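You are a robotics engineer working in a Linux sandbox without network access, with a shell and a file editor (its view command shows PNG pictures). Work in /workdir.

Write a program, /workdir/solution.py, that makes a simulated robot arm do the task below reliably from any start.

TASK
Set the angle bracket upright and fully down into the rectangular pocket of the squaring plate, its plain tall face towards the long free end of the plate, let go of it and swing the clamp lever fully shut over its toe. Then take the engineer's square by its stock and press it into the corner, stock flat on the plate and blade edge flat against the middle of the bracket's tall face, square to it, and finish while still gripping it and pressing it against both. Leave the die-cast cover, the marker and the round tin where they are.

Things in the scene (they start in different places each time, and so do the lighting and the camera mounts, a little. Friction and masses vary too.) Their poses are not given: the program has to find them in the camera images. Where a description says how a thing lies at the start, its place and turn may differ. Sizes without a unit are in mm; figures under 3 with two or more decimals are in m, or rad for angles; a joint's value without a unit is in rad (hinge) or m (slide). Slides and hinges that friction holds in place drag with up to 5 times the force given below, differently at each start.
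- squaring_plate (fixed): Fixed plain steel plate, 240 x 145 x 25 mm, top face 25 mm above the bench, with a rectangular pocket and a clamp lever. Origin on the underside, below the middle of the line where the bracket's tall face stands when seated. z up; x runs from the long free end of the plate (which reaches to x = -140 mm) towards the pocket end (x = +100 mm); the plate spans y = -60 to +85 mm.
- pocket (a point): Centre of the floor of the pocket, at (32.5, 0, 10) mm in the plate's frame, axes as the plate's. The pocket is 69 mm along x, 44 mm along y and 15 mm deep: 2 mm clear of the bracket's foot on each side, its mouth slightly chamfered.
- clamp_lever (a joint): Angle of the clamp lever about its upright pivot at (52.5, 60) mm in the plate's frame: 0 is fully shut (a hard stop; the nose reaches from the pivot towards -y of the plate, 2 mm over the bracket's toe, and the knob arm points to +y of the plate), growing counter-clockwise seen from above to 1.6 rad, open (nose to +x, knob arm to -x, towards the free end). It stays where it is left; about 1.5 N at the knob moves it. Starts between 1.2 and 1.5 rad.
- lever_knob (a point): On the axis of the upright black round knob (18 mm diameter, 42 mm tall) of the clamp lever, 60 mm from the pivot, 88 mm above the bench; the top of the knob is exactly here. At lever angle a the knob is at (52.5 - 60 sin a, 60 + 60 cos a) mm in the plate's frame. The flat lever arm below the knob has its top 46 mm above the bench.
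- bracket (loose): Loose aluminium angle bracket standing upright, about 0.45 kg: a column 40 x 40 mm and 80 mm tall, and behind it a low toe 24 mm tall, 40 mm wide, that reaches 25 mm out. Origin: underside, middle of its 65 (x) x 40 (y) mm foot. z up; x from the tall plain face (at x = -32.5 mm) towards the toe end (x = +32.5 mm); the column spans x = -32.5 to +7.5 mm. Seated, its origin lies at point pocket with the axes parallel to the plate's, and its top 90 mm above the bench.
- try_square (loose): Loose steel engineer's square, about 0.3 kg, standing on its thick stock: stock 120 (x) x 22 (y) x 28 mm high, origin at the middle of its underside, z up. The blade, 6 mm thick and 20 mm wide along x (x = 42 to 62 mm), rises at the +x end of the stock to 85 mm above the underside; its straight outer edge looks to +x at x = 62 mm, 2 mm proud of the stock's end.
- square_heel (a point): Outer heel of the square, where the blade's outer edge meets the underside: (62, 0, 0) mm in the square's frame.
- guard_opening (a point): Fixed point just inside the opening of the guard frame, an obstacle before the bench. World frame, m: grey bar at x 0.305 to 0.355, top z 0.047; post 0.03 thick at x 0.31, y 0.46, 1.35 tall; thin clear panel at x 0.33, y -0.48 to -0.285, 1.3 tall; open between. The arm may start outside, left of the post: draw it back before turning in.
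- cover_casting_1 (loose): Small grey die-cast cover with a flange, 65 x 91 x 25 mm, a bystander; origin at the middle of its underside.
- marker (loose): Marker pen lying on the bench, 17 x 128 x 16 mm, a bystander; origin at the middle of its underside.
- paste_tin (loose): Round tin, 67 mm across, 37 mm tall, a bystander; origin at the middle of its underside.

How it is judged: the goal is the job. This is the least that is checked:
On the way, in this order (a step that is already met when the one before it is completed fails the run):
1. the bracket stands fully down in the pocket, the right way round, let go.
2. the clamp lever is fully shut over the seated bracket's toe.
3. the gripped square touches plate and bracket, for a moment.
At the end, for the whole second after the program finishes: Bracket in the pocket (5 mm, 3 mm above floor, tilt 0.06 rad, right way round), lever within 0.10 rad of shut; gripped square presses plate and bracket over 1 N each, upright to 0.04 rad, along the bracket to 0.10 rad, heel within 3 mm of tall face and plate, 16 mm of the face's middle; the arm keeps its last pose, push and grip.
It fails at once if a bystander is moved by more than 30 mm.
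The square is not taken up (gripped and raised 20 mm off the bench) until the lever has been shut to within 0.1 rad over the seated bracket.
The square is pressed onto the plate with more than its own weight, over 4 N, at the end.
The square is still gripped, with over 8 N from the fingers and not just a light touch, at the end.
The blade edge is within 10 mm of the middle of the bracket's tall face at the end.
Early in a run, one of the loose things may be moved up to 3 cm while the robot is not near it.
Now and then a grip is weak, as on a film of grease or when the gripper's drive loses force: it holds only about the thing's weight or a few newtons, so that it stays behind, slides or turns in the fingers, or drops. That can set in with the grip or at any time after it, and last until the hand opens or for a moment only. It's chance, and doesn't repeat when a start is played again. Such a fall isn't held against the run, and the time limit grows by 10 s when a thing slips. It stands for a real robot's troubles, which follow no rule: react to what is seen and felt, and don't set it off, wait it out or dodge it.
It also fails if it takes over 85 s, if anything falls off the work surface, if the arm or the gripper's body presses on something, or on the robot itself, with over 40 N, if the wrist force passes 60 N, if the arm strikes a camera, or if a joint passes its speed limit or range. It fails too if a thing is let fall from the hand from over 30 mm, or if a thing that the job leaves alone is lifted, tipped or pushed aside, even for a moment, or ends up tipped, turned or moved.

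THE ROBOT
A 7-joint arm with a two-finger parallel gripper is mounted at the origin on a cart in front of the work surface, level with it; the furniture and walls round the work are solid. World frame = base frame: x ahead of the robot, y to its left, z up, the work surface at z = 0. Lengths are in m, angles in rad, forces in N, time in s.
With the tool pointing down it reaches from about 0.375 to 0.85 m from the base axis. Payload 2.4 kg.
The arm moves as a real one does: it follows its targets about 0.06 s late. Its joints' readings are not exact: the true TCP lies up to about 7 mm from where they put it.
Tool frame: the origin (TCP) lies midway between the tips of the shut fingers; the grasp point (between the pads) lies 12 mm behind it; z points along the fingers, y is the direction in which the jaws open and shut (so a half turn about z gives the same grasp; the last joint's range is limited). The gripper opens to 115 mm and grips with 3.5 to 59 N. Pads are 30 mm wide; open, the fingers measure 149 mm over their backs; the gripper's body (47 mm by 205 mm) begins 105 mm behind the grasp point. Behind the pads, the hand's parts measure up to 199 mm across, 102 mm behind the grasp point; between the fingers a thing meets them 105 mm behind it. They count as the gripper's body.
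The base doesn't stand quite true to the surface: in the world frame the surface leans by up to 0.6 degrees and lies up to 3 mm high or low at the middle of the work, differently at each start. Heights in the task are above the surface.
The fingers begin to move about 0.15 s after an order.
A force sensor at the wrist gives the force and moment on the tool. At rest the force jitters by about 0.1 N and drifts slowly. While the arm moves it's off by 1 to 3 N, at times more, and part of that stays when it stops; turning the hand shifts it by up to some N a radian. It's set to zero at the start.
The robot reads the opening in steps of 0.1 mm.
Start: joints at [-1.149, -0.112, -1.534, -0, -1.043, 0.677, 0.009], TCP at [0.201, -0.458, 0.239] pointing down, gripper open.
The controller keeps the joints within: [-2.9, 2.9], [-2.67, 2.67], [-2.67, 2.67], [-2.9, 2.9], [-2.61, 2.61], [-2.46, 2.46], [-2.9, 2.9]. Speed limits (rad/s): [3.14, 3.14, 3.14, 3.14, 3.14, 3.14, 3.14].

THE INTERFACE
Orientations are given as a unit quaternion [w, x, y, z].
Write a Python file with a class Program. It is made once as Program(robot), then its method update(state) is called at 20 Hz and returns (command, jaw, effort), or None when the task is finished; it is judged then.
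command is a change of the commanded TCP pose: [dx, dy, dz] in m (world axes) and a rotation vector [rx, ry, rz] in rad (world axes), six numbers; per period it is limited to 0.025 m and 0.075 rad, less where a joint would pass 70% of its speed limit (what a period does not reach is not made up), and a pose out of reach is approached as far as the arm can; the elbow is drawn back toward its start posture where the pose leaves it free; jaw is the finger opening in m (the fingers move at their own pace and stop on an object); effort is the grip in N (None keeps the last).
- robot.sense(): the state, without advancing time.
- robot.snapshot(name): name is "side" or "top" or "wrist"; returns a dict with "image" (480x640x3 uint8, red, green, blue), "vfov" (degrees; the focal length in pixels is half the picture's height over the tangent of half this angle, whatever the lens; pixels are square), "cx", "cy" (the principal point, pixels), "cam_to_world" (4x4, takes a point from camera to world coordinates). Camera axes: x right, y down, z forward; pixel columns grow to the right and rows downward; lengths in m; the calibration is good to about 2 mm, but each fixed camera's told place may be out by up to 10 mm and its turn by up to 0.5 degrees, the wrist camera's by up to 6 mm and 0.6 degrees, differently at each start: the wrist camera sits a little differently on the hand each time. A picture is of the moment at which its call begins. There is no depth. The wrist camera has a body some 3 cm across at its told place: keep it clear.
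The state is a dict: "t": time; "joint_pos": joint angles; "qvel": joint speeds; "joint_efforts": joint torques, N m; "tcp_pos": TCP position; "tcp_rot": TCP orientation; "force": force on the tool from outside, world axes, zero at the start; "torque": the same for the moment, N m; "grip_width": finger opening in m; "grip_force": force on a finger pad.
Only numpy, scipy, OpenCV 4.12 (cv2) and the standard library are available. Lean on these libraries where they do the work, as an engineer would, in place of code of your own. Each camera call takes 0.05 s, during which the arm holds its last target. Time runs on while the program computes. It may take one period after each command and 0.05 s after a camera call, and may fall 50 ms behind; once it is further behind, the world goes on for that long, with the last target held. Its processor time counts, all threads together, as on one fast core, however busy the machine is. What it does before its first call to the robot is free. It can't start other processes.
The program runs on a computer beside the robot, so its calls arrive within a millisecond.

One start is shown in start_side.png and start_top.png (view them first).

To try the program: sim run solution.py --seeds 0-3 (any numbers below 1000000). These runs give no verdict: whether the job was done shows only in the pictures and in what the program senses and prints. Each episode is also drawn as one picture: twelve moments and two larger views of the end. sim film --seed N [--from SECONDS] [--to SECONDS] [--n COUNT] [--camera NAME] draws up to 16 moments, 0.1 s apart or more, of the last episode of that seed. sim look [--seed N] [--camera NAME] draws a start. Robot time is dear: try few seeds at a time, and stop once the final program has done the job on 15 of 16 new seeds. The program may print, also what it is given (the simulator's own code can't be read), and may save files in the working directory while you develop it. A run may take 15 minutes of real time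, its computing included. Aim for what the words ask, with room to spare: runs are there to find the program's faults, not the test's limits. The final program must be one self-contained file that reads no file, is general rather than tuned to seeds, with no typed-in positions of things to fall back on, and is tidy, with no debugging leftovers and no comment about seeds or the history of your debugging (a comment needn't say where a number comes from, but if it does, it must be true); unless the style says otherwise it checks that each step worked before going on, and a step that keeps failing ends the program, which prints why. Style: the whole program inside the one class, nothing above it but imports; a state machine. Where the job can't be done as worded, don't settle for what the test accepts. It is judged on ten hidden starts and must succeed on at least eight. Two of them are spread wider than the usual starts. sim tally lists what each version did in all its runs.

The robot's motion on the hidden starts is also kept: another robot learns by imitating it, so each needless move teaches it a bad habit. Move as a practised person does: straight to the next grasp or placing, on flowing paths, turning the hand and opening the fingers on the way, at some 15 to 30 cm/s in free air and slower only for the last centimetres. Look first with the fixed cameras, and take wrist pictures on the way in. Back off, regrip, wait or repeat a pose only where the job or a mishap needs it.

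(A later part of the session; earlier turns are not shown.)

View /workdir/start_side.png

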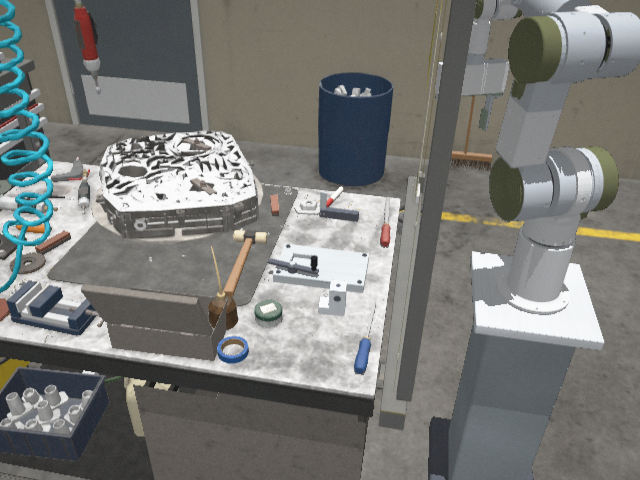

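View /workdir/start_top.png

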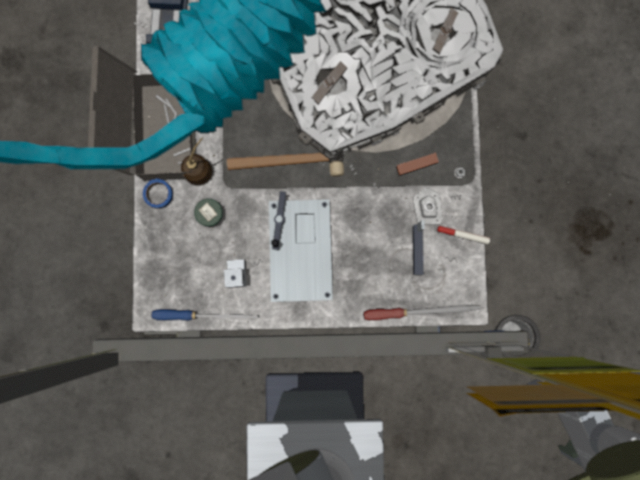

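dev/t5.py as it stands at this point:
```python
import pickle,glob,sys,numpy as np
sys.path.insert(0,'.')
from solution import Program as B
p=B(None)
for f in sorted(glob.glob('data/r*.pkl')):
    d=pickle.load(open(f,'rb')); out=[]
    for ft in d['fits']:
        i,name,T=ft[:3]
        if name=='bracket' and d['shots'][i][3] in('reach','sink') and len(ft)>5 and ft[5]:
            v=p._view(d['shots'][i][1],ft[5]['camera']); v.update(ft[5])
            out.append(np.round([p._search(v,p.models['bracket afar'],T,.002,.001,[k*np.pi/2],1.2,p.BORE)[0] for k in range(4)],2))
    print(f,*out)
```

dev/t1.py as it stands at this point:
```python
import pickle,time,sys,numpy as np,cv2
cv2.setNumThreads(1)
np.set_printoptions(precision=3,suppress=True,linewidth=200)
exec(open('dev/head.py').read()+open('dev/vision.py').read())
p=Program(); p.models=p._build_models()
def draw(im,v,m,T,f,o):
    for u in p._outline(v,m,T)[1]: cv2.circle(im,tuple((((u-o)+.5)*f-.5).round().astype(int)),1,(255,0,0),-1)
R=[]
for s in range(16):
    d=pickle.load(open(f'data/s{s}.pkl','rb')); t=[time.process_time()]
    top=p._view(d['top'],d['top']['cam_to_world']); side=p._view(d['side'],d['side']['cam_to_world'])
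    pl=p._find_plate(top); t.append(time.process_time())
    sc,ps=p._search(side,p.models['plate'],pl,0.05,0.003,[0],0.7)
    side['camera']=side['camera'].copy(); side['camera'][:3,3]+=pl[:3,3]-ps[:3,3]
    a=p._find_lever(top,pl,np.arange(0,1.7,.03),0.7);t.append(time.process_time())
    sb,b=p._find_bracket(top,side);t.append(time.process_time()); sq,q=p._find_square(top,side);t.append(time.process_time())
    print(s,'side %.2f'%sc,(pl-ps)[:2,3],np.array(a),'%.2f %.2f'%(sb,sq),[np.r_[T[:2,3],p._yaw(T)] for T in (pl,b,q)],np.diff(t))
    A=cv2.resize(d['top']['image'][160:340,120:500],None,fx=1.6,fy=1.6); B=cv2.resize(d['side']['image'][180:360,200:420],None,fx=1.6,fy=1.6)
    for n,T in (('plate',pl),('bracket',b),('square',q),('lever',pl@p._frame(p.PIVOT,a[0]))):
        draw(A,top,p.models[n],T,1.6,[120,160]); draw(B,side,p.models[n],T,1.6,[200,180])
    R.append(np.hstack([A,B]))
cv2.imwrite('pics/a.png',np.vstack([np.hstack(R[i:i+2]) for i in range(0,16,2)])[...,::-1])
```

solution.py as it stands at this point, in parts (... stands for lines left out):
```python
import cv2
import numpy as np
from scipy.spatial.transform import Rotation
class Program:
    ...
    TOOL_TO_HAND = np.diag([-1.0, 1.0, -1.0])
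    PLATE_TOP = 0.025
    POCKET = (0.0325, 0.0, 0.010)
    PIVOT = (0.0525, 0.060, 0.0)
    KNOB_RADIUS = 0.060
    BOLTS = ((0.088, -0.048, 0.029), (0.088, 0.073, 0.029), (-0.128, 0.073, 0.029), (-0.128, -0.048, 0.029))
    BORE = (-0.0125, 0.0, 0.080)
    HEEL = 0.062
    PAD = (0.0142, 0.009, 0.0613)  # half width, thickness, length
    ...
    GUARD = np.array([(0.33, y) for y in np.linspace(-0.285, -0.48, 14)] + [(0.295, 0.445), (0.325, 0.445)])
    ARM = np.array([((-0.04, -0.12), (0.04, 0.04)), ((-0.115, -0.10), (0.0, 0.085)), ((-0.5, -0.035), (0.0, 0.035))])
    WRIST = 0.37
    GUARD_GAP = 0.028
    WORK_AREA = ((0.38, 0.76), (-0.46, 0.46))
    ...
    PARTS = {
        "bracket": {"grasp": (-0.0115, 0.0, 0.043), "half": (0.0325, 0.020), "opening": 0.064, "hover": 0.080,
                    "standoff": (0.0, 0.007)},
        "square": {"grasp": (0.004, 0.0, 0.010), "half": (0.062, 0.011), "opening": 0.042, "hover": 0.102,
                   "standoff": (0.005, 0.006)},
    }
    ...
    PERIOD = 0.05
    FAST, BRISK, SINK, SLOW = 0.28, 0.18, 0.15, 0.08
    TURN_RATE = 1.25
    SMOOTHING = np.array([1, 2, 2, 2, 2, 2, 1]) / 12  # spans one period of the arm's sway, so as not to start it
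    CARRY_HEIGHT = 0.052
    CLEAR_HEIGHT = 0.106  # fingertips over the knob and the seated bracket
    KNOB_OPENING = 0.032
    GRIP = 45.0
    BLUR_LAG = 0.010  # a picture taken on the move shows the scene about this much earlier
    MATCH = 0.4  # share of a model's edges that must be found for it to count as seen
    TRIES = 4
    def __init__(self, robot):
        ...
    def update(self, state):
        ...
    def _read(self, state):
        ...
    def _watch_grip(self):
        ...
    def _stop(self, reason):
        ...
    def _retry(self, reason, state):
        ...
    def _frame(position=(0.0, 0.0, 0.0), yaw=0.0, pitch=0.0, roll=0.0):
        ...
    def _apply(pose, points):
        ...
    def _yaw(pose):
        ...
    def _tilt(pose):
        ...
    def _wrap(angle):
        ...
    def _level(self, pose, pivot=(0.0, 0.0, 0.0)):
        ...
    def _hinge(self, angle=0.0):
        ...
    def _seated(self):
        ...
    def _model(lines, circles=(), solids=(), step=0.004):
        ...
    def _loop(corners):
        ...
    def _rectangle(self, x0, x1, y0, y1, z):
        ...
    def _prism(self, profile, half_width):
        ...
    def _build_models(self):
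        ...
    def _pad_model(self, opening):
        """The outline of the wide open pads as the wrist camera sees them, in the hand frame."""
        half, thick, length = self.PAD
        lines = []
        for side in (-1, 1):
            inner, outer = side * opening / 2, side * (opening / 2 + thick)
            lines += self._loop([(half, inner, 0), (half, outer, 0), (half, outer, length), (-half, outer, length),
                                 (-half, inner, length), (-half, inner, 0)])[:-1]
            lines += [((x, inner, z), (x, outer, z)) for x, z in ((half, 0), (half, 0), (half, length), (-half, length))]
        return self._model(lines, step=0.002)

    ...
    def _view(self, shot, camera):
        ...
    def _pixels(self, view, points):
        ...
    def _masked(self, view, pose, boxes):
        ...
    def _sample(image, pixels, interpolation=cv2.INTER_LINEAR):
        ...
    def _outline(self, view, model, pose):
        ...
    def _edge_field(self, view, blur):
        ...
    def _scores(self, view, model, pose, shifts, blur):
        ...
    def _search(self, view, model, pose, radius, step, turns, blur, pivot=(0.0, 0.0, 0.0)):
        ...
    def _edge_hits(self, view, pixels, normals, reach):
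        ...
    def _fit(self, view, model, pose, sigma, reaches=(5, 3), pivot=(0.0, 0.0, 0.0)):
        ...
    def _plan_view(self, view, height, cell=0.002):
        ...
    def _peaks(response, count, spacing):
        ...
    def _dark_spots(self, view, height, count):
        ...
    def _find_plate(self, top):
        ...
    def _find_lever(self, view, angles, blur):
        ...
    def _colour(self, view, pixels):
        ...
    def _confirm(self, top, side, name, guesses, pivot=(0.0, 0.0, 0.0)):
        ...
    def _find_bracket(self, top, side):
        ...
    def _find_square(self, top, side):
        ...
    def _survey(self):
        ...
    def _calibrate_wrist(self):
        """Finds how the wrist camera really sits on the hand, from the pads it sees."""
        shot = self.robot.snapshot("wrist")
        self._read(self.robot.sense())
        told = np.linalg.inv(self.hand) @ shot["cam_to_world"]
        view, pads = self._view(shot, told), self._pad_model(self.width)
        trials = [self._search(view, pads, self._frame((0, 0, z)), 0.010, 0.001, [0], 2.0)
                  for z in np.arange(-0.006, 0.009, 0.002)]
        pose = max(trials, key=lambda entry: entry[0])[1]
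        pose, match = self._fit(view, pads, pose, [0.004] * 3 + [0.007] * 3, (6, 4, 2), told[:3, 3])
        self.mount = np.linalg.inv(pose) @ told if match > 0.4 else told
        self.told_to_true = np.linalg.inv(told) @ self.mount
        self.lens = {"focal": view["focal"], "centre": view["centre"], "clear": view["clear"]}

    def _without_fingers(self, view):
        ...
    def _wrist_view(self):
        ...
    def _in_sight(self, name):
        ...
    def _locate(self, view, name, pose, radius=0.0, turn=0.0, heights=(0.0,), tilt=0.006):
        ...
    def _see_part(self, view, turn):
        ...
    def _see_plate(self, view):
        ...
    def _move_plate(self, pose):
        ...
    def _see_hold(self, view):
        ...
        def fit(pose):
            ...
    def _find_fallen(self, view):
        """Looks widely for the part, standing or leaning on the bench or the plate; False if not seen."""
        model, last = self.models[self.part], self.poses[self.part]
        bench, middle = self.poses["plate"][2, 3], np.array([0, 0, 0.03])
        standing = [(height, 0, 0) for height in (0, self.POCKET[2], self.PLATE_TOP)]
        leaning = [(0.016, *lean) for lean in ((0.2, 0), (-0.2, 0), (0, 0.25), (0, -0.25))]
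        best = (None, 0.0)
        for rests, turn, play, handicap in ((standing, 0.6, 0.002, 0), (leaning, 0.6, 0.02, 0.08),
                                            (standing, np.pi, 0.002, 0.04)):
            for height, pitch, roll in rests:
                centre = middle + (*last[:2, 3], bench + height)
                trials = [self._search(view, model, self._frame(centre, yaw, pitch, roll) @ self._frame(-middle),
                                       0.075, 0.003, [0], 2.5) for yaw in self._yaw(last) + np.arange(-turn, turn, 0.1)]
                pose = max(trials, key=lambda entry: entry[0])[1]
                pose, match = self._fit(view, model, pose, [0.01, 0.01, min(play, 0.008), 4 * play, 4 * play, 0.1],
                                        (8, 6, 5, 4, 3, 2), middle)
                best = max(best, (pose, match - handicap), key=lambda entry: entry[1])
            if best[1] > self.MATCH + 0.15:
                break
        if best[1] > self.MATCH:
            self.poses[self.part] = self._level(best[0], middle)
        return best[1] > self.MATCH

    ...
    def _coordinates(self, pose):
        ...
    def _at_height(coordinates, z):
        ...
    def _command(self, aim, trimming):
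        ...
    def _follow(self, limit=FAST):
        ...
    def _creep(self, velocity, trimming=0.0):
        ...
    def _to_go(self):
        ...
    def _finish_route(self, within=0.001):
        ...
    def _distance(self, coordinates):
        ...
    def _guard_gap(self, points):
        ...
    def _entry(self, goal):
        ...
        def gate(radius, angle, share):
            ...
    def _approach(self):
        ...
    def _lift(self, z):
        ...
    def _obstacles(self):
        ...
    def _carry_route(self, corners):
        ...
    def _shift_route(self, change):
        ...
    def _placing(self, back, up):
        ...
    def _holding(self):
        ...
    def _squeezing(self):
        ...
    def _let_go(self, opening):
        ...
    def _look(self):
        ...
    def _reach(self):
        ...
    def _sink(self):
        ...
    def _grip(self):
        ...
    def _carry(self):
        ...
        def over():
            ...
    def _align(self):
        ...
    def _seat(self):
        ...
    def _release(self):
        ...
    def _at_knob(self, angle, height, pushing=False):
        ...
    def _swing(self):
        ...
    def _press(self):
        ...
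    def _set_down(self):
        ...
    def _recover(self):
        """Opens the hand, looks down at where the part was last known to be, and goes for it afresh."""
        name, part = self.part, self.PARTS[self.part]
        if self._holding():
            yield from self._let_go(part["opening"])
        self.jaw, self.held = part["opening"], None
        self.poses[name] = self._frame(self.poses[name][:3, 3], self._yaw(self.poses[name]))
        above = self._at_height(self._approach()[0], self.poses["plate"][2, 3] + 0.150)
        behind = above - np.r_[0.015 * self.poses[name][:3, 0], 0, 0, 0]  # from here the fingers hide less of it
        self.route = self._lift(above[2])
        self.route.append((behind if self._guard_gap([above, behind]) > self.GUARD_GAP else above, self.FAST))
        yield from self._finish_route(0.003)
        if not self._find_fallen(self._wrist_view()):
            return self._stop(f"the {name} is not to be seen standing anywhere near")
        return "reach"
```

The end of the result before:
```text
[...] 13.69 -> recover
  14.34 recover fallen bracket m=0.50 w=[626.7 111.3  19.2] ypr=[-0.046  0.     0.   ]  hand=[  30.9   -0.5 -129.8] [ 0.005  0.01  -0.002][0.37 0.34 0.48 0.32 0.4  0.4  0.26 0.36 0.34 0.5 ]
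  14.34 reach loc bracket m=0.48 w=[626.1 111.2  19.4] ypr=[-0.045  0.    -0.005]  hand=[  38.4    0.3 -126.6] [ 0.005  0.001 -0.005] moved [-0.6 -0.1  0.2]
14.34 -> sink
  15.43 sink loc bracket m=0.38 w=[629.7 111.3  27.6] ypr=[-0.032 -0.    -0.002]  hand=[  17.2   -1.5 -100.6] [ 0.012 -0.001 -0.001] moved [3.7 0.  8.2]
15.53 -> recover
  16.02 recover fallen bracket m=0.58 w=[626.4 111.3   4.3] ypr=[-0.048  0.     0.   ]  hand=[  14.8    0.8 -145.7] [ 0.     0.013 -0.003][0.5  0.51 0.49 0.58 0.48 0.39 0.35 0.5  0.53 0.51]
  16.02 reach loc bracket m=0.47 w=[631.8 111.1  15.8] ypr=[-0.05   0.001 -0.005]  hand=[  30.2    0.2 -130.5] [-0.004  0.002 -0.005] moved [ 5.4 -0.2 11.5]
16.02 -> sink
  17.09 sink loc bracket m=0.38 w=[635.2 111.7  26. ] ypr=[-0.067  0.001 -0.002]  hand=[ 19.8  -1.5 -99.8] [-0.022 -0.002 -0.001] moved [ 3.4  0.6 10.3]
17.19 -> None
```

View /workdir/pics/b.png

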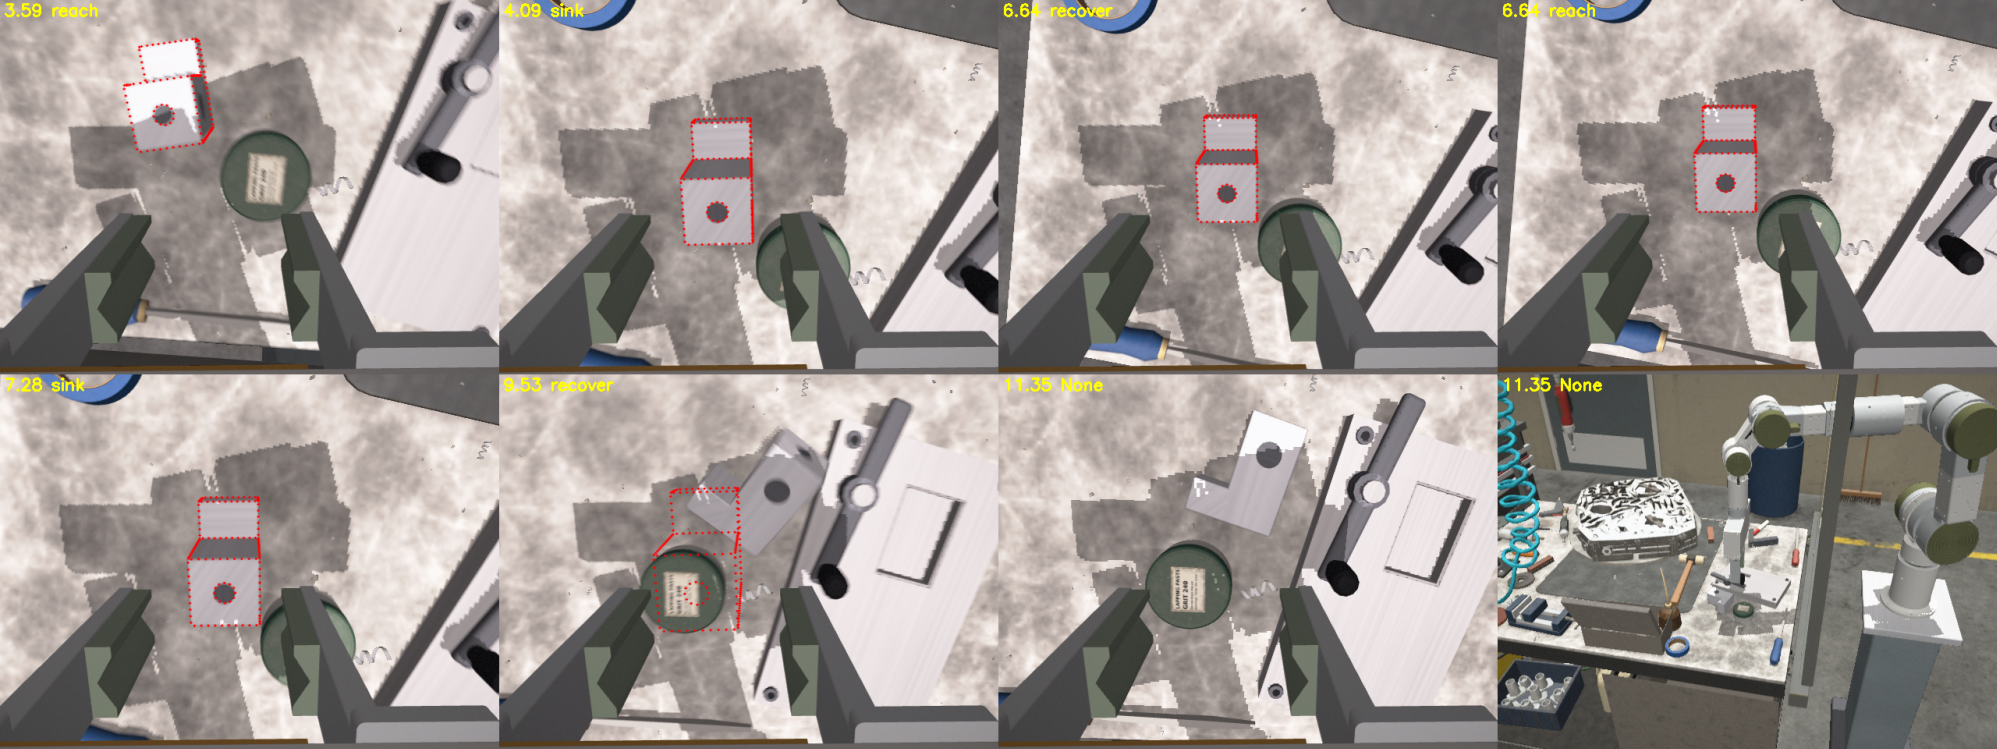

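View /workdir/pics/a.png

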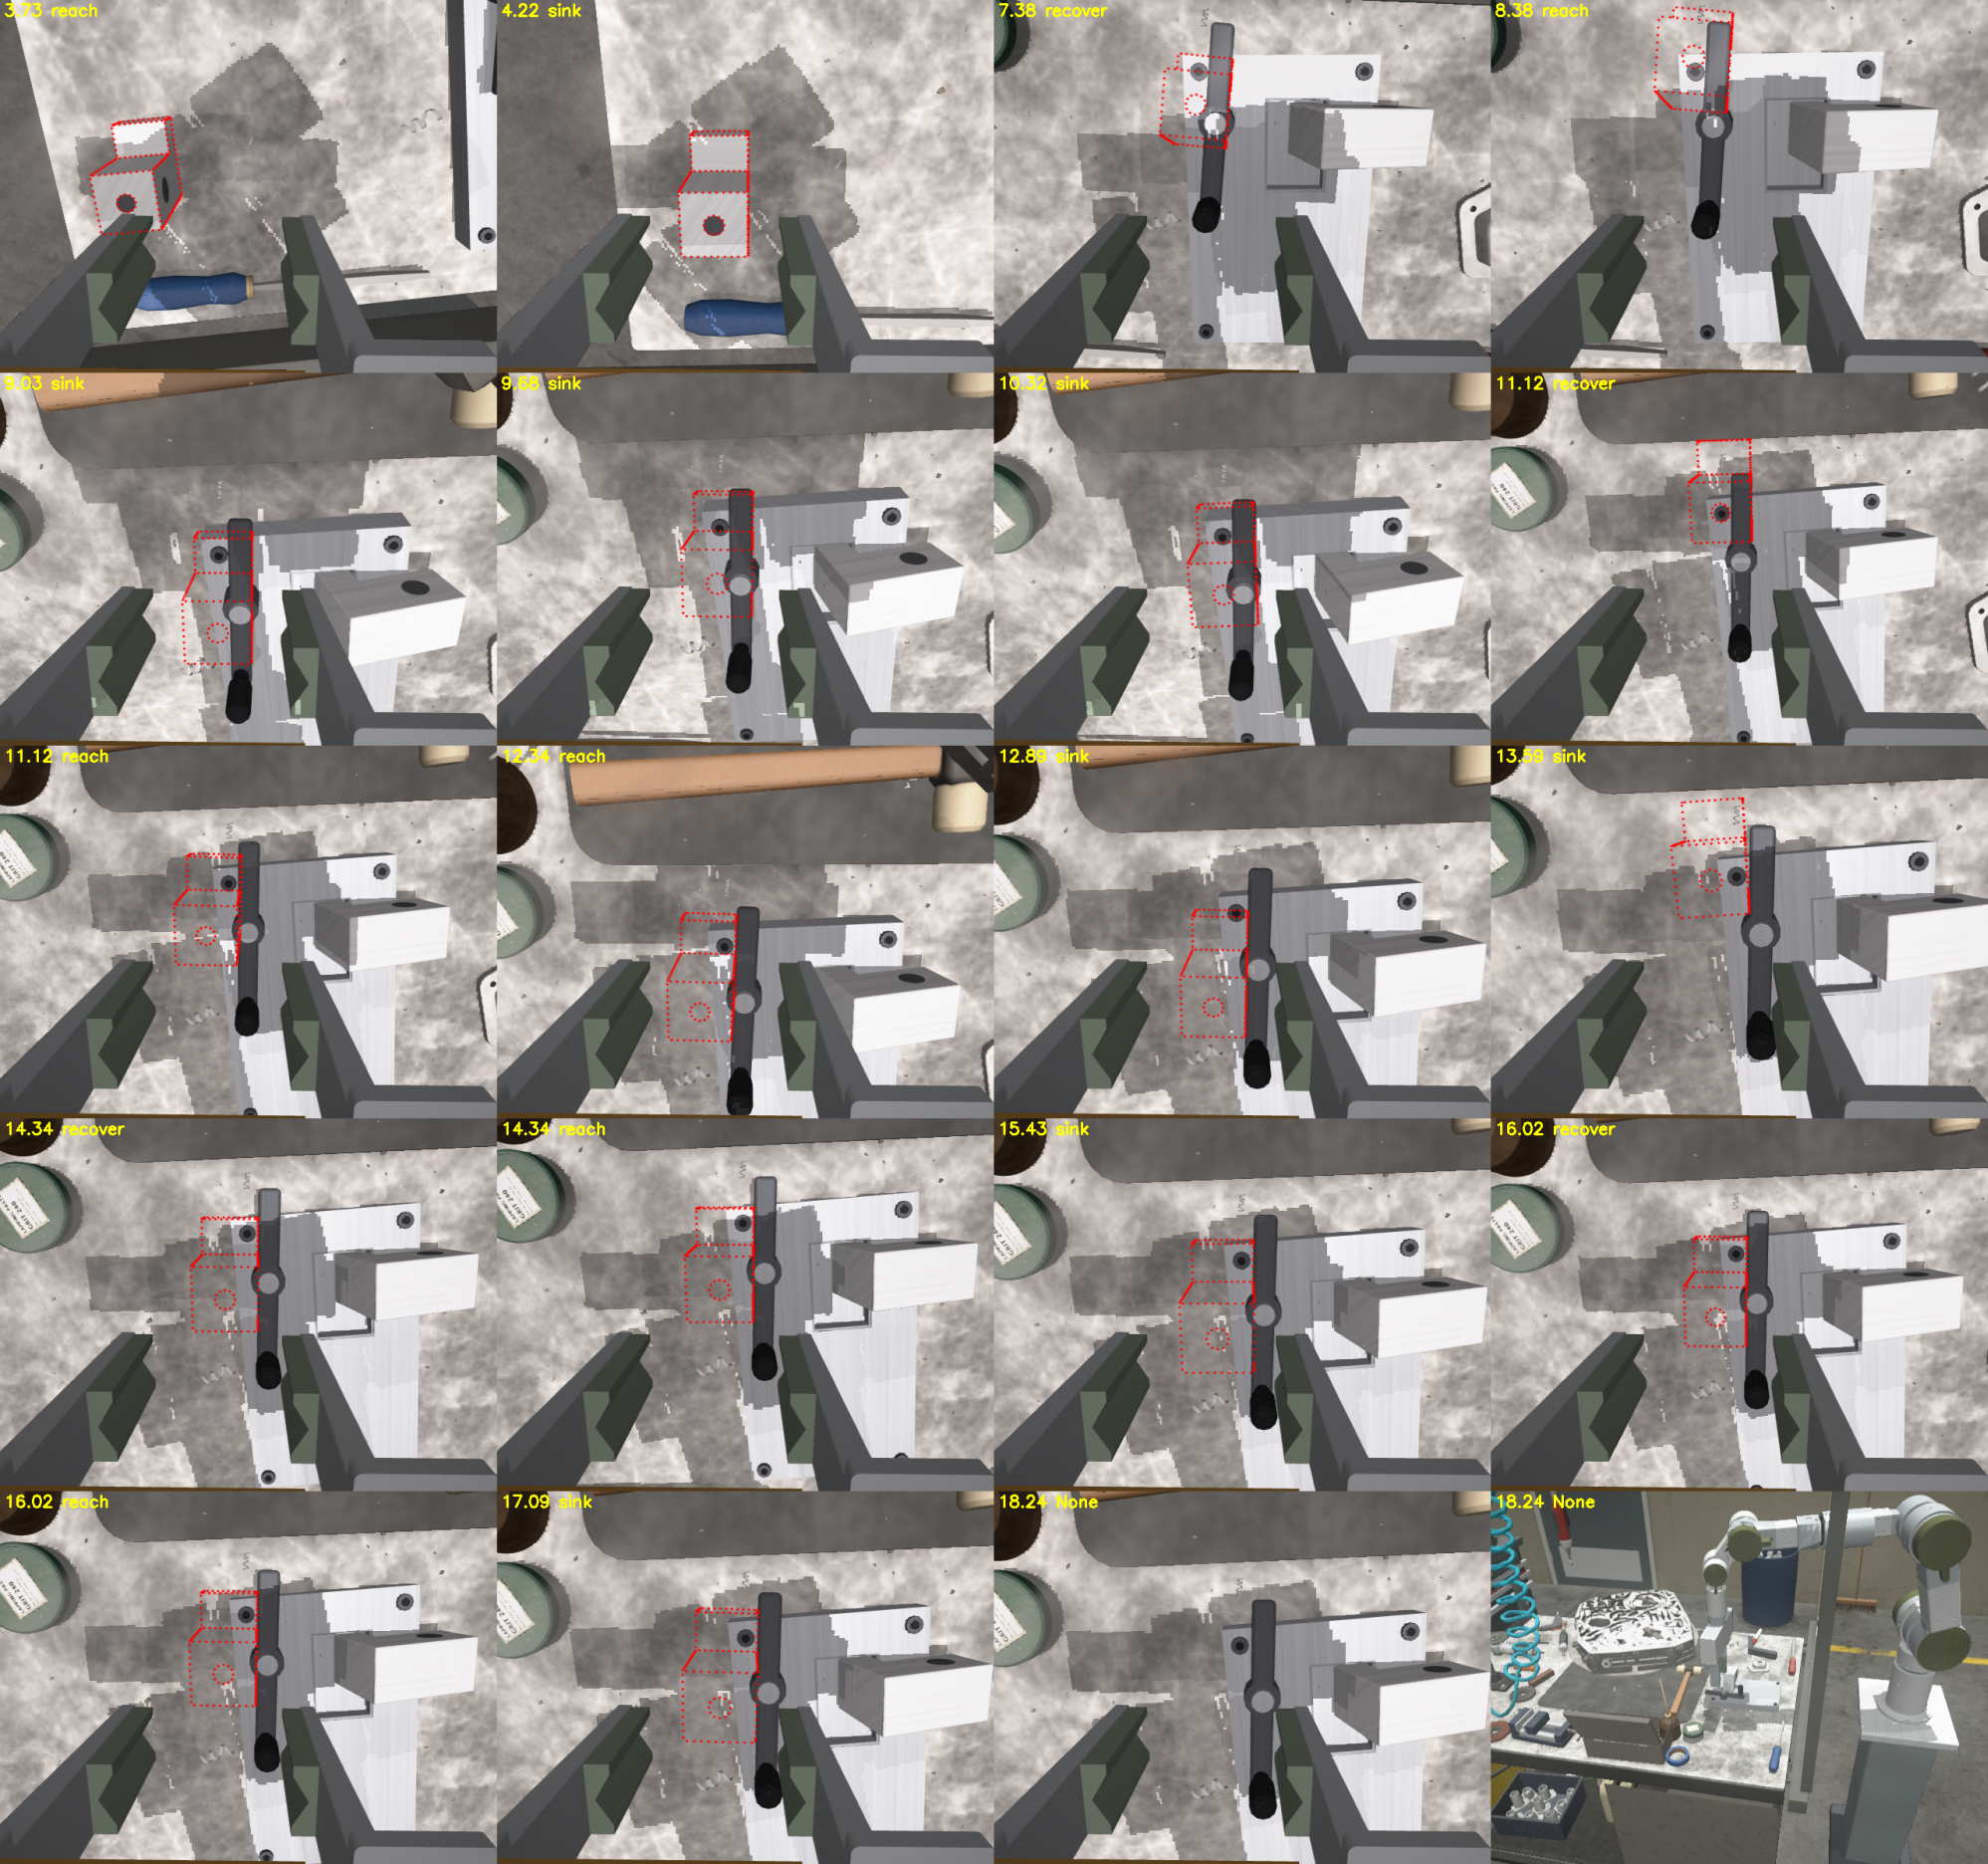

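```bash
cd /workdir && python3 - <<'E'
import pickle,glob
for f in sorted(glob.glob('data/r*.pkl')):
    print(f,[e.split('m=')[1][:4] for e in pickle.load(open(f,'rb'))['events'] if 'fallen' in e])
s=open('dev/vision.py').read()
s=s.replace('''            if best[1] > self.MATCH + 0.15:
                break
        if best[1] > self.MATCH:
            self.poses[self.part] = self._level(best[0], middle)
        return best[1] > self.MATCH
''','''            if best[1] > self.SURE_MATCH:
                self.poses[self.part] = self._level(best[0], middle)
                return True
        return False
''')
s=s.replace('''            lines += [((x, inner, z), (x, outer, z)) for x, z in ((half, 0), (half, 0), (half, length), (-half, length))]
''','''            lines += [((x, inner, z), (x, outer, z))
                      for x, z in ((half, 0), (half, 0), (half, length), (-half, length))]
''')
s=s.replace("(leaning, 0.6, 0.02, 0.08)","(leaning, 0.6, 0.02, 0.04)").replace("(standing, np.pi, 0.002, 0.04)","(standing, np.pi, 0.002, 0.02)")
s=s.replace("if match > 0.4 else told","if match > self.MATCH else told")
open('dev/vision.py','w').write(s)
s=open('dev/head.py').read()
s=s.replace("    TRIES = 4","    SURE_MATCH = 0.58  # the same for a wide search, where look-alikes are more likely\n    TRIES = 4")
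open('dev/head.py','w').write(s)
s=open('dev/motion.py').read()
s=s.replace('''return self._stop(f"the {name} is not to be seen standing anywhere near")''','''return self._retry(f"the {name} is not to be seen standing anywhere near", "recover")''')
open('dev/motion.py','w').write(s)
E
cat dev/head.py dev/vision.py dev/motion.py > solution.py; python3 -m pyflakes solution.py; awk 'length>120' solution.py; wc solution.py; sed -n 135,560p solution.py
```

```text
data/r0.pkl []
data/r100.pkl []
data/r101.pkl []
data/r102.pkl []
data/r103.pkl []
data/r104.pkl ['0.74']
data/r105.pkl []
data/r11.pkl []
data/r14.pkl []
data/r15.pkl ['0.74', '0.80', '0.68']
data/r2.pkl []
data/r200.pkl ['0.82', '0.39']
data/r201.pkl ['0.51', '0.53', '0.50', '0.58']
data/r202.pkl ['0.84', '0.74']
data/r235.pkl []
data/r4.pkl []
data/r6.pkl []
data/r9.pkl ['0.74']
  983  6414 55818 solution.py
        return np.asarray(points) @ pose[:3, :3].T + pose[:3, 3]

    @staticmethod
    def _yaw(pose):
        return np.arctan2(pose[1, 0], pose[0, 0])

    @staticmethod
    def _tilt(pose):
        return np.arccos(min(pose[2, 2], 1.0))

    @staticmethod
    def _wrap(angle):
        return (angle + np.pi) % (2 * np.pi) - np.pi

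    def _level(self, pose, pivot=(0.0, 0.0, 0.0)):
        """The pose without its tilt, where that is too slight to tell from measuring error."""
        if self._tilt(pose) > 0.025:
            return pose
        return self._frame(self._apply(pose, pivot), self._yaw(pose)) @ self._frame(-np.array(pivot))

    def _hinge(self, angle=0.0):
        return self.poses["plate"] @ self._frame(self.PIVOT, angle)

    def _seated(self):
        return self.poses["plate"] @ self._frame(self.POCKET)

    # ------------------------------------------------------------------ edge models

    @staticmethod
    def _model(lines, circles=(), solids=(), step=0.004):
        """Edge points and their directions; `solids` are boxes that hide the edges behind them."""
        points, directions = [], []
        for a, b in np.array(lines, float):
            length = np.linalg.norm(b - a)
            count = max(int(length / step), 1)
            points += [a + (b - a) * (i + 0.5) / count for i in range(count)]
            directions += [(b - a) / length] * count
        for centre, radius in circles:
            for angle in np.arange(12) * np.pi / 6:
                points.append(centre + radius * np.array([np.cos(angle), np.sin(angle), 0]))
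                directions.append(np.array([-np.sin(angle), np.cos(angle), 0]))
        return {"points": np.array(points), "directions": np.array(directions),
                "solids": np.array(solids, float).reshape(-1, 2, 3)}

    @staticmethod
    def _loop(corners):
        return list(zip(corners, corners[1:] + corners[:1]))

    def _rectangle(self, x0, x1, y0, y1, z):
        return self._loop([(x0, y0, z), (x1, y0, z), (x1, y1, z), (x0, y1, z)])

    def _prism(self, profile, half_width):
        """Edges of an (x, z) profile extruded along y."""
        near, far = ([(x, y, z) for x, z in profile] for y in (-half_width, half_width))
        return self._loop(near) + self._loop(far) + list(zip(near, far))

    def _build_models(self):
        plate = self._model(
            [line for z in (0, self.PLATE_TOP) for line in self._rectangle(-0.140, 0.100, -0.060, 0.085, z)]
            + self._rectangle(-0.002, 0.067, -0.022, 0.022, 0.023),
            [(bolt, 0.0065) for bolt in self.BOLTS] + [((*self.PIVOT[:2], 0.052), 0.008)],
            [((-0.140, -0.060, 0), (0.100, 0.085, 0.023))], step=0.008)
        lever = self._model(
            [((x, a, 0.041), (x, b, 0.041)) for x in (-0.008, 0.008) for a, b in ((-0.064, -0.016), (0.016, 0.050))],
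            [((0.0, self.KNOB_RADIUS, 0.088), 0.005)])
        toe = self._prism([(0.0075, 0.024), (0.0325, 0.024), (0.0325, 0), (0.0075, 0)], 0.020)
        bracket = self._prism([(-0.0325, 0), (0.0325, 0), (0.0325, 0.024), (0.0075, 0.024), (0.0075, 0.080),
                               (-0.0325, 0.080)], 0.020)
        bracket_body = {"circles": [(self.BORE, 0.006)], "solids": [
            ((-0.0325, -0.020, 0), (0.0075, 0.020, 0.080)), ((-0.0325, -0.020, 0), (0.0325, 0.020, 0.024))]}
        blade = self._prism([(0.042, 0.028), (0.062, 0.028), (0.062, 0.085), (0.042, 0.085)], 0.003)
        square = self._prism([(-0.060, 0), (0.060, 0), (0.060, 0.028), (-0.060, 0.028)], 0.011) + blade
        square_body = {"step": 0.005, "solids": [
            ((-0.060, -0.011, 0), (0.060, 0.011, 0.028)), ((0.042, -0.003, 0), (0.062, 0.003, 0.085))]}
        # The "afar" models count twice the edges that tell a part's ends apart.
        return {"plate": plate, "lever": lever,
                "bracket": self._model(bracket, **bracket_body),
                "bracket afar": self._model(bracket + toe, **bracket_body),
                "square": self._model(square, **square_body),
                "square afar": self._model(square + blade, **square_body)}

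    def _pad_model(self, opening):
        """The outline of the wide open pads as the wrist camera sees them, in the hand frame."""
        half, thick, length = self.PAD
        lines = []
        for side in (-1, 1):
            inner, outer = side * opening / 2, side * (opening / 2 + thick)
            lines += self._loop([(half, inner, 0), (half, outer, 0), (half, outer, length), (-half, outer, length),
                                 (-half, inner, length), (-half, inner, 0)])[:-1]
            lines += [((x, inner, z), (x, outer, z))
                      for x, z in ((half, 0), (half, 0), (half, length), (-half, length))]
        return self._model(lines, step=0.002)

    # ------------------------------------------------------------------ pictures

    def _view(self, shot, camera):
        """A picture prepared for edge work: log brightness and log greenness, so shade matters little."""
        log = cv2.LUT(shot["image"], np.log(np.arange(256, dtype=np.float32) + 12))
        feature = cv2.transform(log, np.array([[0.33, 0.34, 0.33], [-1.0, 2.0, -1.0]], np.float32))
        return {"log": log, "feature": cv2.GaussianBlur(feature, (0, 0), 0.7), "camera": camera,
                "focal": len(log) / 2 / np.tan(np.radians(shot["vfov"]) / 2),
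                "centre": np.array([shot["cx"], shot["cy"]]), "clear": np.ones(log.shape[:2], np.uint8)}

    def _pixels(self, view, points):
        local = self._apply(np.linalg.inv(view["camera"]), points)
        return view["centre"] + view["focal"] * local[..., :2] / np.maximum(local[..., 2:], 0.01)

    def _masked(self, view, pose, boxes):
        """The view with the given boxes blanked out."""
        clear = view["clear"].copy()
        for box in boxes:
            corners = np.stack(np.meshgrid(*np.transpose(box)), -1).reshape(-1, 3)
            hull = cv2.convexHull(self._pixels(view, self._apply(pose, corners)).astype(np.int32))
            cv2.fillConvexPoly(clear, hull, 0)
            cv2.polylines(clear, [hull], True, 0, 7)
        return {**view, "clear": clear}

    @staticmethod
    def _sample(image, pixels, interpolation=cv2.INTER_LINEAR):
        return cv2.remap(image, pixels.astype(np.float32), None, interpolation)

    def _outline(self, view, model, pose):
        """The model's edge points that face the camera: world points, pixels and image normals."""
        points = model["points"]
        ray = self._apply(np.linalg.inv(pose), view["camera"][:3, 3]) - points + 1e-9
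        seen = np.ones(len(points), bool)
        for low, high in model["solids"]:
            a, b = (low + 0.0002 - points) / ray, (high - 0.0002 - points) / ray
            seen &= np.maximum(np.minimum(a, b).max(1), 0) > np.maximum(a, b).min(1)
        world = self._apply(pose, points[seen])
        pixels = self._pixels(view, world)
        along = self._pixels(view, world + 0.001 * model["directions"][seen] @ pose[:3, :3].T) - pixels
        along /= np.linalg.norm(along, axis=1, keepdims=True) + 1e-9
        return world, pixels, along[:, ::-1] * [1, -1]

    def _edge_field(self, view, blur):
        """Edge direction at each pixel as a doubled-angle vector, of length near 1 on a clear edge."""
        key = ("field", blur)
        if key not in view:
            gx, gy = (cv2.Sobel(view["feature"], -1, *order, scale=1 / 8) for order in ((1, 0), (0, 1)))
            both = np.ones((1, 2), np.float32)
            xx, yy, xy = (cv2.transform(product, both) for product in (gx * gx, gy * gy, gx * gy))
            gain = view["clear"] / (xx + yy + np.float32(0.022 ** 2))
            view[key] = cv2.GaussianBlur(cv2.merge([(xx - yy) * gain, 2 * xy * gain]), (0, 0), blur)
        return view[key]

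    def _scores(self, view, model, pose, shifts, blur):
        """How well the model's edges agree with the picture for each world shift of the pose."""
        world, _, normals = self._outline(view, model, pose)
        to_camera = np.linalg.inv(view["camera"])
        local = self._apply(to_camera, world).astype(np.float32)
        moved = (shifts @ to_camera[:3, :3].T).astype(np.float32)
        x, y, z = (moved[:, None, i] + local[None, :, i] for i in range(3))
        scale = np.float32(view["focal"]) / z
        cx, cy = view["centre"].astype(np.float32)
        field = cv2.remap(self._edge_field(view, blur), x * scale + cx, y * scale + cy, cv2.INTER_NEAREST)
        doubled = np.c_[normals[:, 0] ** 2 - normals[:, 1] ** 2, 2 * normals[:, 0] * normals[:, 1]]
        return np.einsum("ij,j->i", field.reshape(len(shifts), -1), doubled.ravel().astype(np.float32)) / len(world)

    def _search(self, view, model, pose, radius, step, turns, blur, pivot=(0.0, 0.0, 0.0)):
        """Best (score, pose) on a grid of level shifts and of turns about `pivot`."""
        axis = np.arange(-round(radius / step), round(radius / step) + 1) * step
        shifts = np.stack(np.meshgrid(axis, axis, [0.0]), -1).reshape(-1, 3)
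        shifts = shifts[np.linalg.norm(shifts, axis=1) <= radius + step / 2]
        best = (-1.0, pose)
        for turn in turns:
            trial = pose @ self._frame(pivot, turn) @ self._frame(-np.array(pivot))
            scores = self._scores(view, model, trial, shifts, blur)
            if scores.max() > best[0]:
                trial[:3, 3] += shifts[scores.argmax()]
                best = (scores.max(), trial)
        return best

    def _edge_hits(self, view, pixels, normals, reach):
        """Offsets (px) and weights of the picture's edges along each normal."""
        steps = np.arange(-reach - 1.5, reach + 2)
        line = pixels[:, None] + steps[:, None] * normals[:, None]
        along = normals[:, None, ::-1] * [1.5, -1.5]
        profile = sum(self._sample(view["feature"], line + k * along) for k in (-1, 0, 1)) / 3
        slope = np.linalg.norm(np.diff(profile, axis=1), axis=2)
        left, mid, right = slope[:, :-2], slope[:, 1:-1], slope[:, 2:]
        peak = (mid > left) & (mid >= right)
        offsets = np.arange(-reach, reach + 1) + peak * 0.5 * (right - left) / np.maximum(2 * mid - left - right, 1e-6)
        return offsets, peak * mid ** 2 / (mid ** 2 + 0.02 ** 2)

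    def _fit(self, view, model, pose, sigma, reaches=(5, 3), pivot=(0.0, 0.0, 0.0)):
        """Pulls the model's edges onto the picture's. Returns the pose and the share of edge matched.

        `sigma` is the prior spread of (x, y, z, roll, pitch, yaw) in the model's frame, about `pivot`.
        """
        stiffness = np.diag(1 / np.maximum(sigma, 1e-6) ** 2)
        total, match = np.zeros(6), 0.0
        size = np.array(view["clear"].shape[::-1])
        for reach in reaches:
            world, pixels, normals = self._outline(view, model, pose)
            usable = ((pixels > reach + 3) & (pixels < size - reach - 4)).all(1)
            usable &= self._sample(view["clear"], pixels[None], cv2.INTER_NEAREST)[0] > 0
            if usable.sum() < max(12, 0.2 * len(usable)):
                return pose, 0.0
            world, pixels, normals = world[usable], pixels[usable], normals[usable]
            offsets, strength = self._edge_hits(view, pixels, normals, reach)
            arms = world - self._apply(pose, pivot)
            motions = [np.broadcast_to(axis, arms.shape) for axis in pose[:3, :3].T]
            motions += [np.cross(axis, arms) for axis in pose[:3, :3].T]
            jacobian = ((self._pixels(view, world + 1e-4 * np.array(motions)) - pixels) * normals).sum(2).T / 1e-4
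            change = np.zeros(6)
            for width in np.geomspace(reach / 2, 0.9, 6):
                near = strength * np.exp(-0.5 * ((offsets - (jacobian @ change)[:, None]) / width) ** 2)
                weight = near / (near.sum(1, keepdims=True) + 0.15) / 2.0 ** 2
                change = np.linalg.solve(jacobian.T * weight.sum(1) @ jacobian + stiffness,
                                         jacobian.T @ (weight * offsets).sum(1) - stiffness @ total)
            total += change
            match = near.max(1).mean()
            pose = pose @ self._frame(change[:3] + pivot, *change[:2:-1]) @ self._frame(-np.array(pivot))
        return pose, match

    # ------------------------------------------------------------------ finding things from the fixed cameras

    def _plan_view(self, view, height, cell=0.002):
        """Log colours of the work area as if seen from straight above, and each cell's world point."""
        (x0, x1), (y0, y1) = self.WORK_AREA
        grid = np.stack(np.meshgrid(np.arange(x0, x1, cell), np.arange(y0, y1, cell), [height]), -1)[:, :, 0]
        return self._sample(view["log"], self._pixels(view, grid)), grid

    @staticmethod
    def _peaks(response, count, spacing):
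        rows, cols = np.nonzero(response == cv2.dilate(response, np.ones((spacing, spacing), np.uint8)))
        order = np.argsort(-response[rows, cols])[:count]
        return rows[order], cols[order]

    def _dark_spots(self, view, height, count):
        """World points of the clearest bolt-sized dark spots, were they at the given height."""
        plan, grid = self._plan_view(view, height)
        plan = cv2.GaussianBlur(plan.mean(2), (0, 0), 1.4)
        disc = cv2.getStructuringElement(cv2.MORPH_ELLIPSE, (11, 11))
        depth = cv2.morphologyEx(plan, cv2.MORPH_BLACKHAT, disc)
        response = cv2.GaussianBlur(depth, (0, 0), 1.0) - 1.5 * cv2.GaussianBlur(depth, (0, 0), 5.0)
        return grid[self._peaks(response, count, 7)]

    def _find_plate(self, top):
        """Tries pairs of dark spots as two of the plate's bolts and keeps the best outline."""
        bolts = np.array(self.BOLTS)
        spots = self._dark_spots(top, bolts[0, 2], 40)
        spans = spots[None] - spots[:, None]
        best = (-1.0, None)
        for first, second in ((0, 3), (1, 2), (3, 1), (2, 0)):
            span = bolts[second] - bolts[first]
            for i, j in np.argwhere(abs(np.linalg.norm(spans, axis=2) - np.linalg.norm(span)) < 0.006):
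                yaw = np.arctan2(*spans[i, j, 1::-1]) - np.arctan2(*span[1::-1])
                pose = self._frame((spots[i] + spots[j]) / 2, yaw) @ self._frame(-bolts[[first, second]].mean(0))
                misses = np.linalg.norm(self._apply(pose, bolts)[:, None] - spots, axis=2).min(1)
                if (misses < 0.007).sum() >= 3:
                    best = max(best, self._search(top, self.models["plate"], pose, 0.002, 0.002, [0], 0.7),
                               key=lambda entry: entry[0])
        if best[0] < 0.25:
            return None
        return self._fit(top, self.models["plate"], best[1], [0.005, 0.005, 0, 0, 0, 0.03], (2,))[0]

    def _find_lever(self, view, angles, blur):
        """Updates the lever angle from the picture; False if the lever isn't seen at any of `angles`."""
        score, pose = self._search(view, self.models["lever"], self._hinge(), 0.002, 0.001, angles, blur)
        if score > 0.15:
            self.lever = self._wrap(self._yaw(pose) - self._yaw(self.poses["plate"]))
        return score > 0.15

    def _colour(self, view, pixels):
        """How much more colourful than bare metal the picture is at these pixels."""
        usual = np.median(view["log"][::16, ::16] - view["log"][::16, ::16].mean(2, keepdims=True), (0, 1))
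        log = self._sample(view["log"], pixels)
        return 2 * np.maximum(np.linalg.norm(log - log.mean(2, keepdims=True) - usual, axis=2) - 0.22, 0)

    def _confirm(self, top, side, name, guesses, pivot=(0.0, 0.0, 0.0)):
        """(score, pose) of the guess that both pictures support best; in doubt, the one less turned to the plate."""
        model, rated = self.models[name + " afar"], []
        for guess in guesses:
            above, pose = self._search(top, model, guess, 0.004, 0.002, (-0.06, 0, 0.06), 0.7, pivot)
            beside, seen = self._search(side, model, pose, 0.012, 0.0015, [0], 0.7)
            colour = sum(self._colour(view, self._outline(view, model, at)[1][None]).mean()
                         for view, at in ((top, pose), (side, seen)))
            turn = self._yaw(pose) - self._yaw(self.poses["plate"])
            rated.append(((above + beside) / 2 - colour + 0.15 * np.cos(turn), pose))
        return max(rated, key=lambda entry: entry[0])

    def _find_bracket(self, top, side):
        """Tries dark spots as the bore in the bracket's top."""
        bore = np.array(self.BORE)
        face = self._model(self._rectangle(-0.020, 0.020, -0.020, 0.020, 0), [((0, 0, 0), 0.006)])
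        ranked = sorted((self._search(top, face, self._frame(spot), 0.002, 0.002, np.arange(8) * np.pi / 16, 0.7)
                         for spot in self._dark_spots(top, bore[2], 30)), key=lambda entry: -entry[0])
        guesses = [pose @ self._frame(yaw=quarter * np.pi / 2) @ self._frame(-bore)
                   for _, pose in ranked[:4] for quarter in range(4)]
        return self._confirm(top, side, "bracket", guesses, bore)

    def _find_square(self, top, side):
        """Tries dark, colourless bars beside the plate as the square's stock."""
        plan, grid = self._plan_view(top, 0.028, 0.004)
        plan = plan.mean(2) + 2 * self._colour(top, self._pixels(top, grid))
        yaws = np.arange(0, np.pi, np.pi / 24)
        across, along = np.mgrid[-20:21, -20:21] * 0.004
        responses = []
        for yaw in yaws:
            u, v = along * np.cos(yaw) + across * np.sin(yaw), across * np.cos(yaw) - along * np.sin(yaw)
            bar = (abs(u) < 0.060) & (abs(v) < 0.010)
            rims = [(abs(u) < 0.060) & (abs(v - offset) < 0.005) for offset in (-0.026, 0.026)]
            responses.append(np.minimum(*(cv2.filter2D(plan, -1, rim / rim.sum() - bar / bar.sum()) for rim in rims)))
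        local = self._apply(np.linalg.inv(self.poses["plate"]), grid)
        beside = (abs(local[..., 0] + 0.02) > 0.14) | (abs(local[..., 1] - 0.0125) > 0.0925)
        beside &= grid[..., 0] > self.WORK_AREA[0][0] + self.HEEL  # with room for all of it on the bench
        model, turns, bars = self.models["square"], np.linspace(-0.24, 0.24, 7), []
        for row, col in zip(*self._peaks(np.max(responses, 0) * beside, 10, 17)):
            rough = self._frame(grid[row, col] * [1, 1, 0], yaws[np.argmax([each[row, col] for each in responses])])
            ends = [self._search(top, model, rough @ self._frame(yaw=end), 0.034, 0.002, turns, 0.7)
                    for end in (0, np.pi)]
            bars.append((max(score for score, _ in ends), [pose for _, pose in ends]))
        guesses = [pose for _, ends in sorted(bars, key=lambda entry: -entry[0])[:5] for pose in ends]
        pose = self._confirm(top, side, "square", guesses)[1]
        return self._confirm(top, side, "square", [pose @ self._frame((x, 0, 0)) for x in np.arange(-4, 5) * 0.007])

    def _survey(self):
        """Finds plate, lever and parts with the fixed cameras; returns the name of one that isn't seen."""
        shots = [self.robot.snapshot(name) for name in ("top", "side")]
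        top, side = (self._view(shot, shot["cam_to_world"]) for shot in shots)
        plate = self.poses["plate"] = self._find_plate(top)
        if plate is None:
            return "plate"
        if not self._find_lever(top, np.arange(0.9, 1.62, 0.02), 0.7):
            return "lever"
        seen = self._search(side, self.models["plate"], plate, 0.054, 0.003, [0], 0.7)[1]
        seen = self._fit(side, self.models["plate"], seen, [0.003, 0.003, 0, 0, 0, 0.01], (2,))[0]
        side["camera"] = plate @ np.linalg.inv(seen) @ side["camera"]  # now the two agree on the plate
        for name, find in (("bracket", self._find_bracket), ("square", self._find_square)):
            score, self.poses[name] = find(top, side)
            if score < 0.25:
                return name
        return None

    # ------------------------------------------------------------------ the wrist camera

    def _calibrate_wrist(self):
        """Finds how the wrist camera really sits on the hand, from the pads it sees."""
        shot = self.robot.snapshot("wrist")
        self._read(self.robot.sense())
        told = np.linalg.inv(self.hand) @ shot["cam_to_world"]
        view, pads = self._view(shot, told), self._pad_model(self.width)
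        trials = [self._search(view, pads, self._frame((0, 0, z)), 0.010, 0.001, [0], 2.0)
                  for z in np.arange(-0.006, 0.009, 0.002)]
        pose = max(trials, key=lambda entry: entry[0])[1]
        pose, match = self._fit(view, pads, pose, [0.004] * 3 + [0.007] * 3, (6, 4, 2), told[:3, 3])
        self.mount = np.linalg.inv(pose) @ told if match > self.MATCH else told
        self.told_to_true = np.linalg.inv(told) @ self.mount
        self.lens = {"focal": view["focal"], "centre": view["centre"], "clear": view["clear"]}

    def _without_fingers(self, view):
        inner = self.width / 2
        boxes = [((-0.015, side * inner, 0), (0.015, side * (inner + 0.018), 0.125)) for side in (-1, 1)]
        return self._masked(view, view["hand"], boxes + [((-0.03, -0.1, 0.117), (0.0245, 0.1, 0.125))])

    def _wrist_view(self):
        shot = self.robot.snapshot("wrist")
        self.aims = self.aims[1:] + self.aims[-1:]
        (before, old), (now, new) = self.readings
        earlier = new - (new - old) * self.BLUR_LAG / (now - before)
        rewind = self._frame(earlier[:3], *earlier[3:]) @ np.linalg.inv(self.hand)
        view = self._view(shot, rewind @ shot["cam_to_world"] @ self.told_to_true)
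        view["hand"] = view["camera"] @ np.linalg.inv(self.mount)
        if self.part == "square":
            view = self._masked(view, self._seated(), self.models["bracket"]["solids"])
        return self._without_fingers(view)

    def _in_sight(self, name):
        """Share of the part's edges that a wrist picture would show now."""
        view = self._without_fingers({**self.lens, "camera": self.hand @ self.mount, "hand": self.hand})
        pixels = self._outline(view, self.models[name], self.poses[name])[1]
        return self._sample(view["clear"], pixels[None], cv2.INTER_NEAREST).mean()

    def _locate(self, view, name, pose, radius=0.0, turn=0.0, heights=(0.0,), tilt=0.006):
        """A thing's pose within `radius` and `turn` of the given one, at one of `heights` from it, and the match."""
        model, fits = self.models[name], []
        if radius:
            pose = self._search(view, model, pose, radius, 0.003, np.arange(-turn, turn + 0.01, 0.05), 2.5)[1]
        ray = self._apply(pose, model["points"].mean(0)) - view["camera"][:3, 3]
        for height in heights:
            start = self._frame(ray * height / ray[2]) @ pose
            start = self._search(view, model, start, 0.004, 0.001, (-0.025, 0, 0.025), 1.2)[1]
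            fits.append(self._fit(view, model, start, [0.01, 0.01, 0.003, tilt, tilt, 0.05], (4, 3, 2)))
        return max(fits, key=lambda entry: entry[1])

    def _see_part(self, view, turn):
        """Updates the part's pose from a wrist picture; False if it isn't seen near its old one."""
        old = self.poses[self.part]
        heights = (0.0,) if self.plate_seen else (-0.010, -0.005, 0.0, 0.005, 0.010)
        pose, match = self._locate(view, self.part, old, 0.054, turn, heights)
        if self.part == "bracket" and self.state == "reach":  # its column looks the same every quarter turn
            afar, bore = self.models["bracket afar"], self.BORE
            plain = self._search(view, afar, pose, 0.002, 0.001, [0], 1.2)[0]
            score, turned = self._search(view, afar, pose, 0.002, 0.001, np.arange(1, 4) * np.pi / 2, 1.2, bore)
            if score > plain + 0.05:
                pose, match = self._locate(view, "bracket", turned)
        if match > self.MATCH:
            self.poses[self.part] = self._level(pose)
            if not self.plate_seen:  # the first close look tells how high the bench lies
                self._move_plate(self._frame((0, 0, pose[2, 3] - old[2, 3])) @ self.poses["plate"])
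        return match > self.MATCH

    def _see_plate(self, view):
        """Updates the plate's pose from a wrist picture in which the held bracket hides some of it."""
        view = self._masked(view, view["hand"] @ self.held, self.models["bracket"]["solids"])
        pose, match = self._locate(view, "plate", self.poses["plate"], 0.0 if self.plate_seen else 0.030,
                                   heights=(-0.004, 0.0, 0.004))
        if match > self.MATCH:
            self._move_plate(self._level(pose))
            self.plate_seen = True

    def _move_plate(self, pose):
        """Corrects the plate's pose, and the square's with it: it was found relative to the plate."""
        self.poses["square"] = pose @ np.linalg.inv(self.poses["plate"]) @ self.poses["square"]
        self.poses["plate"] = pose

    def _see_hold(self, view):
        """Updates where the part sits in the hand; False if it isn't seen in a hold fit to work with."""
        model, grasp = self.models[self.part], self.PARTS[self.part]["grasp"]
        upright = view["hand"] @ self.lean.T

        def fit(pose):
            return self._fit(view, model, pose, [0.004, 0.001, 0.004, 0.005, 0.03, 0.01], (6, 4, 2), grasp)
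```

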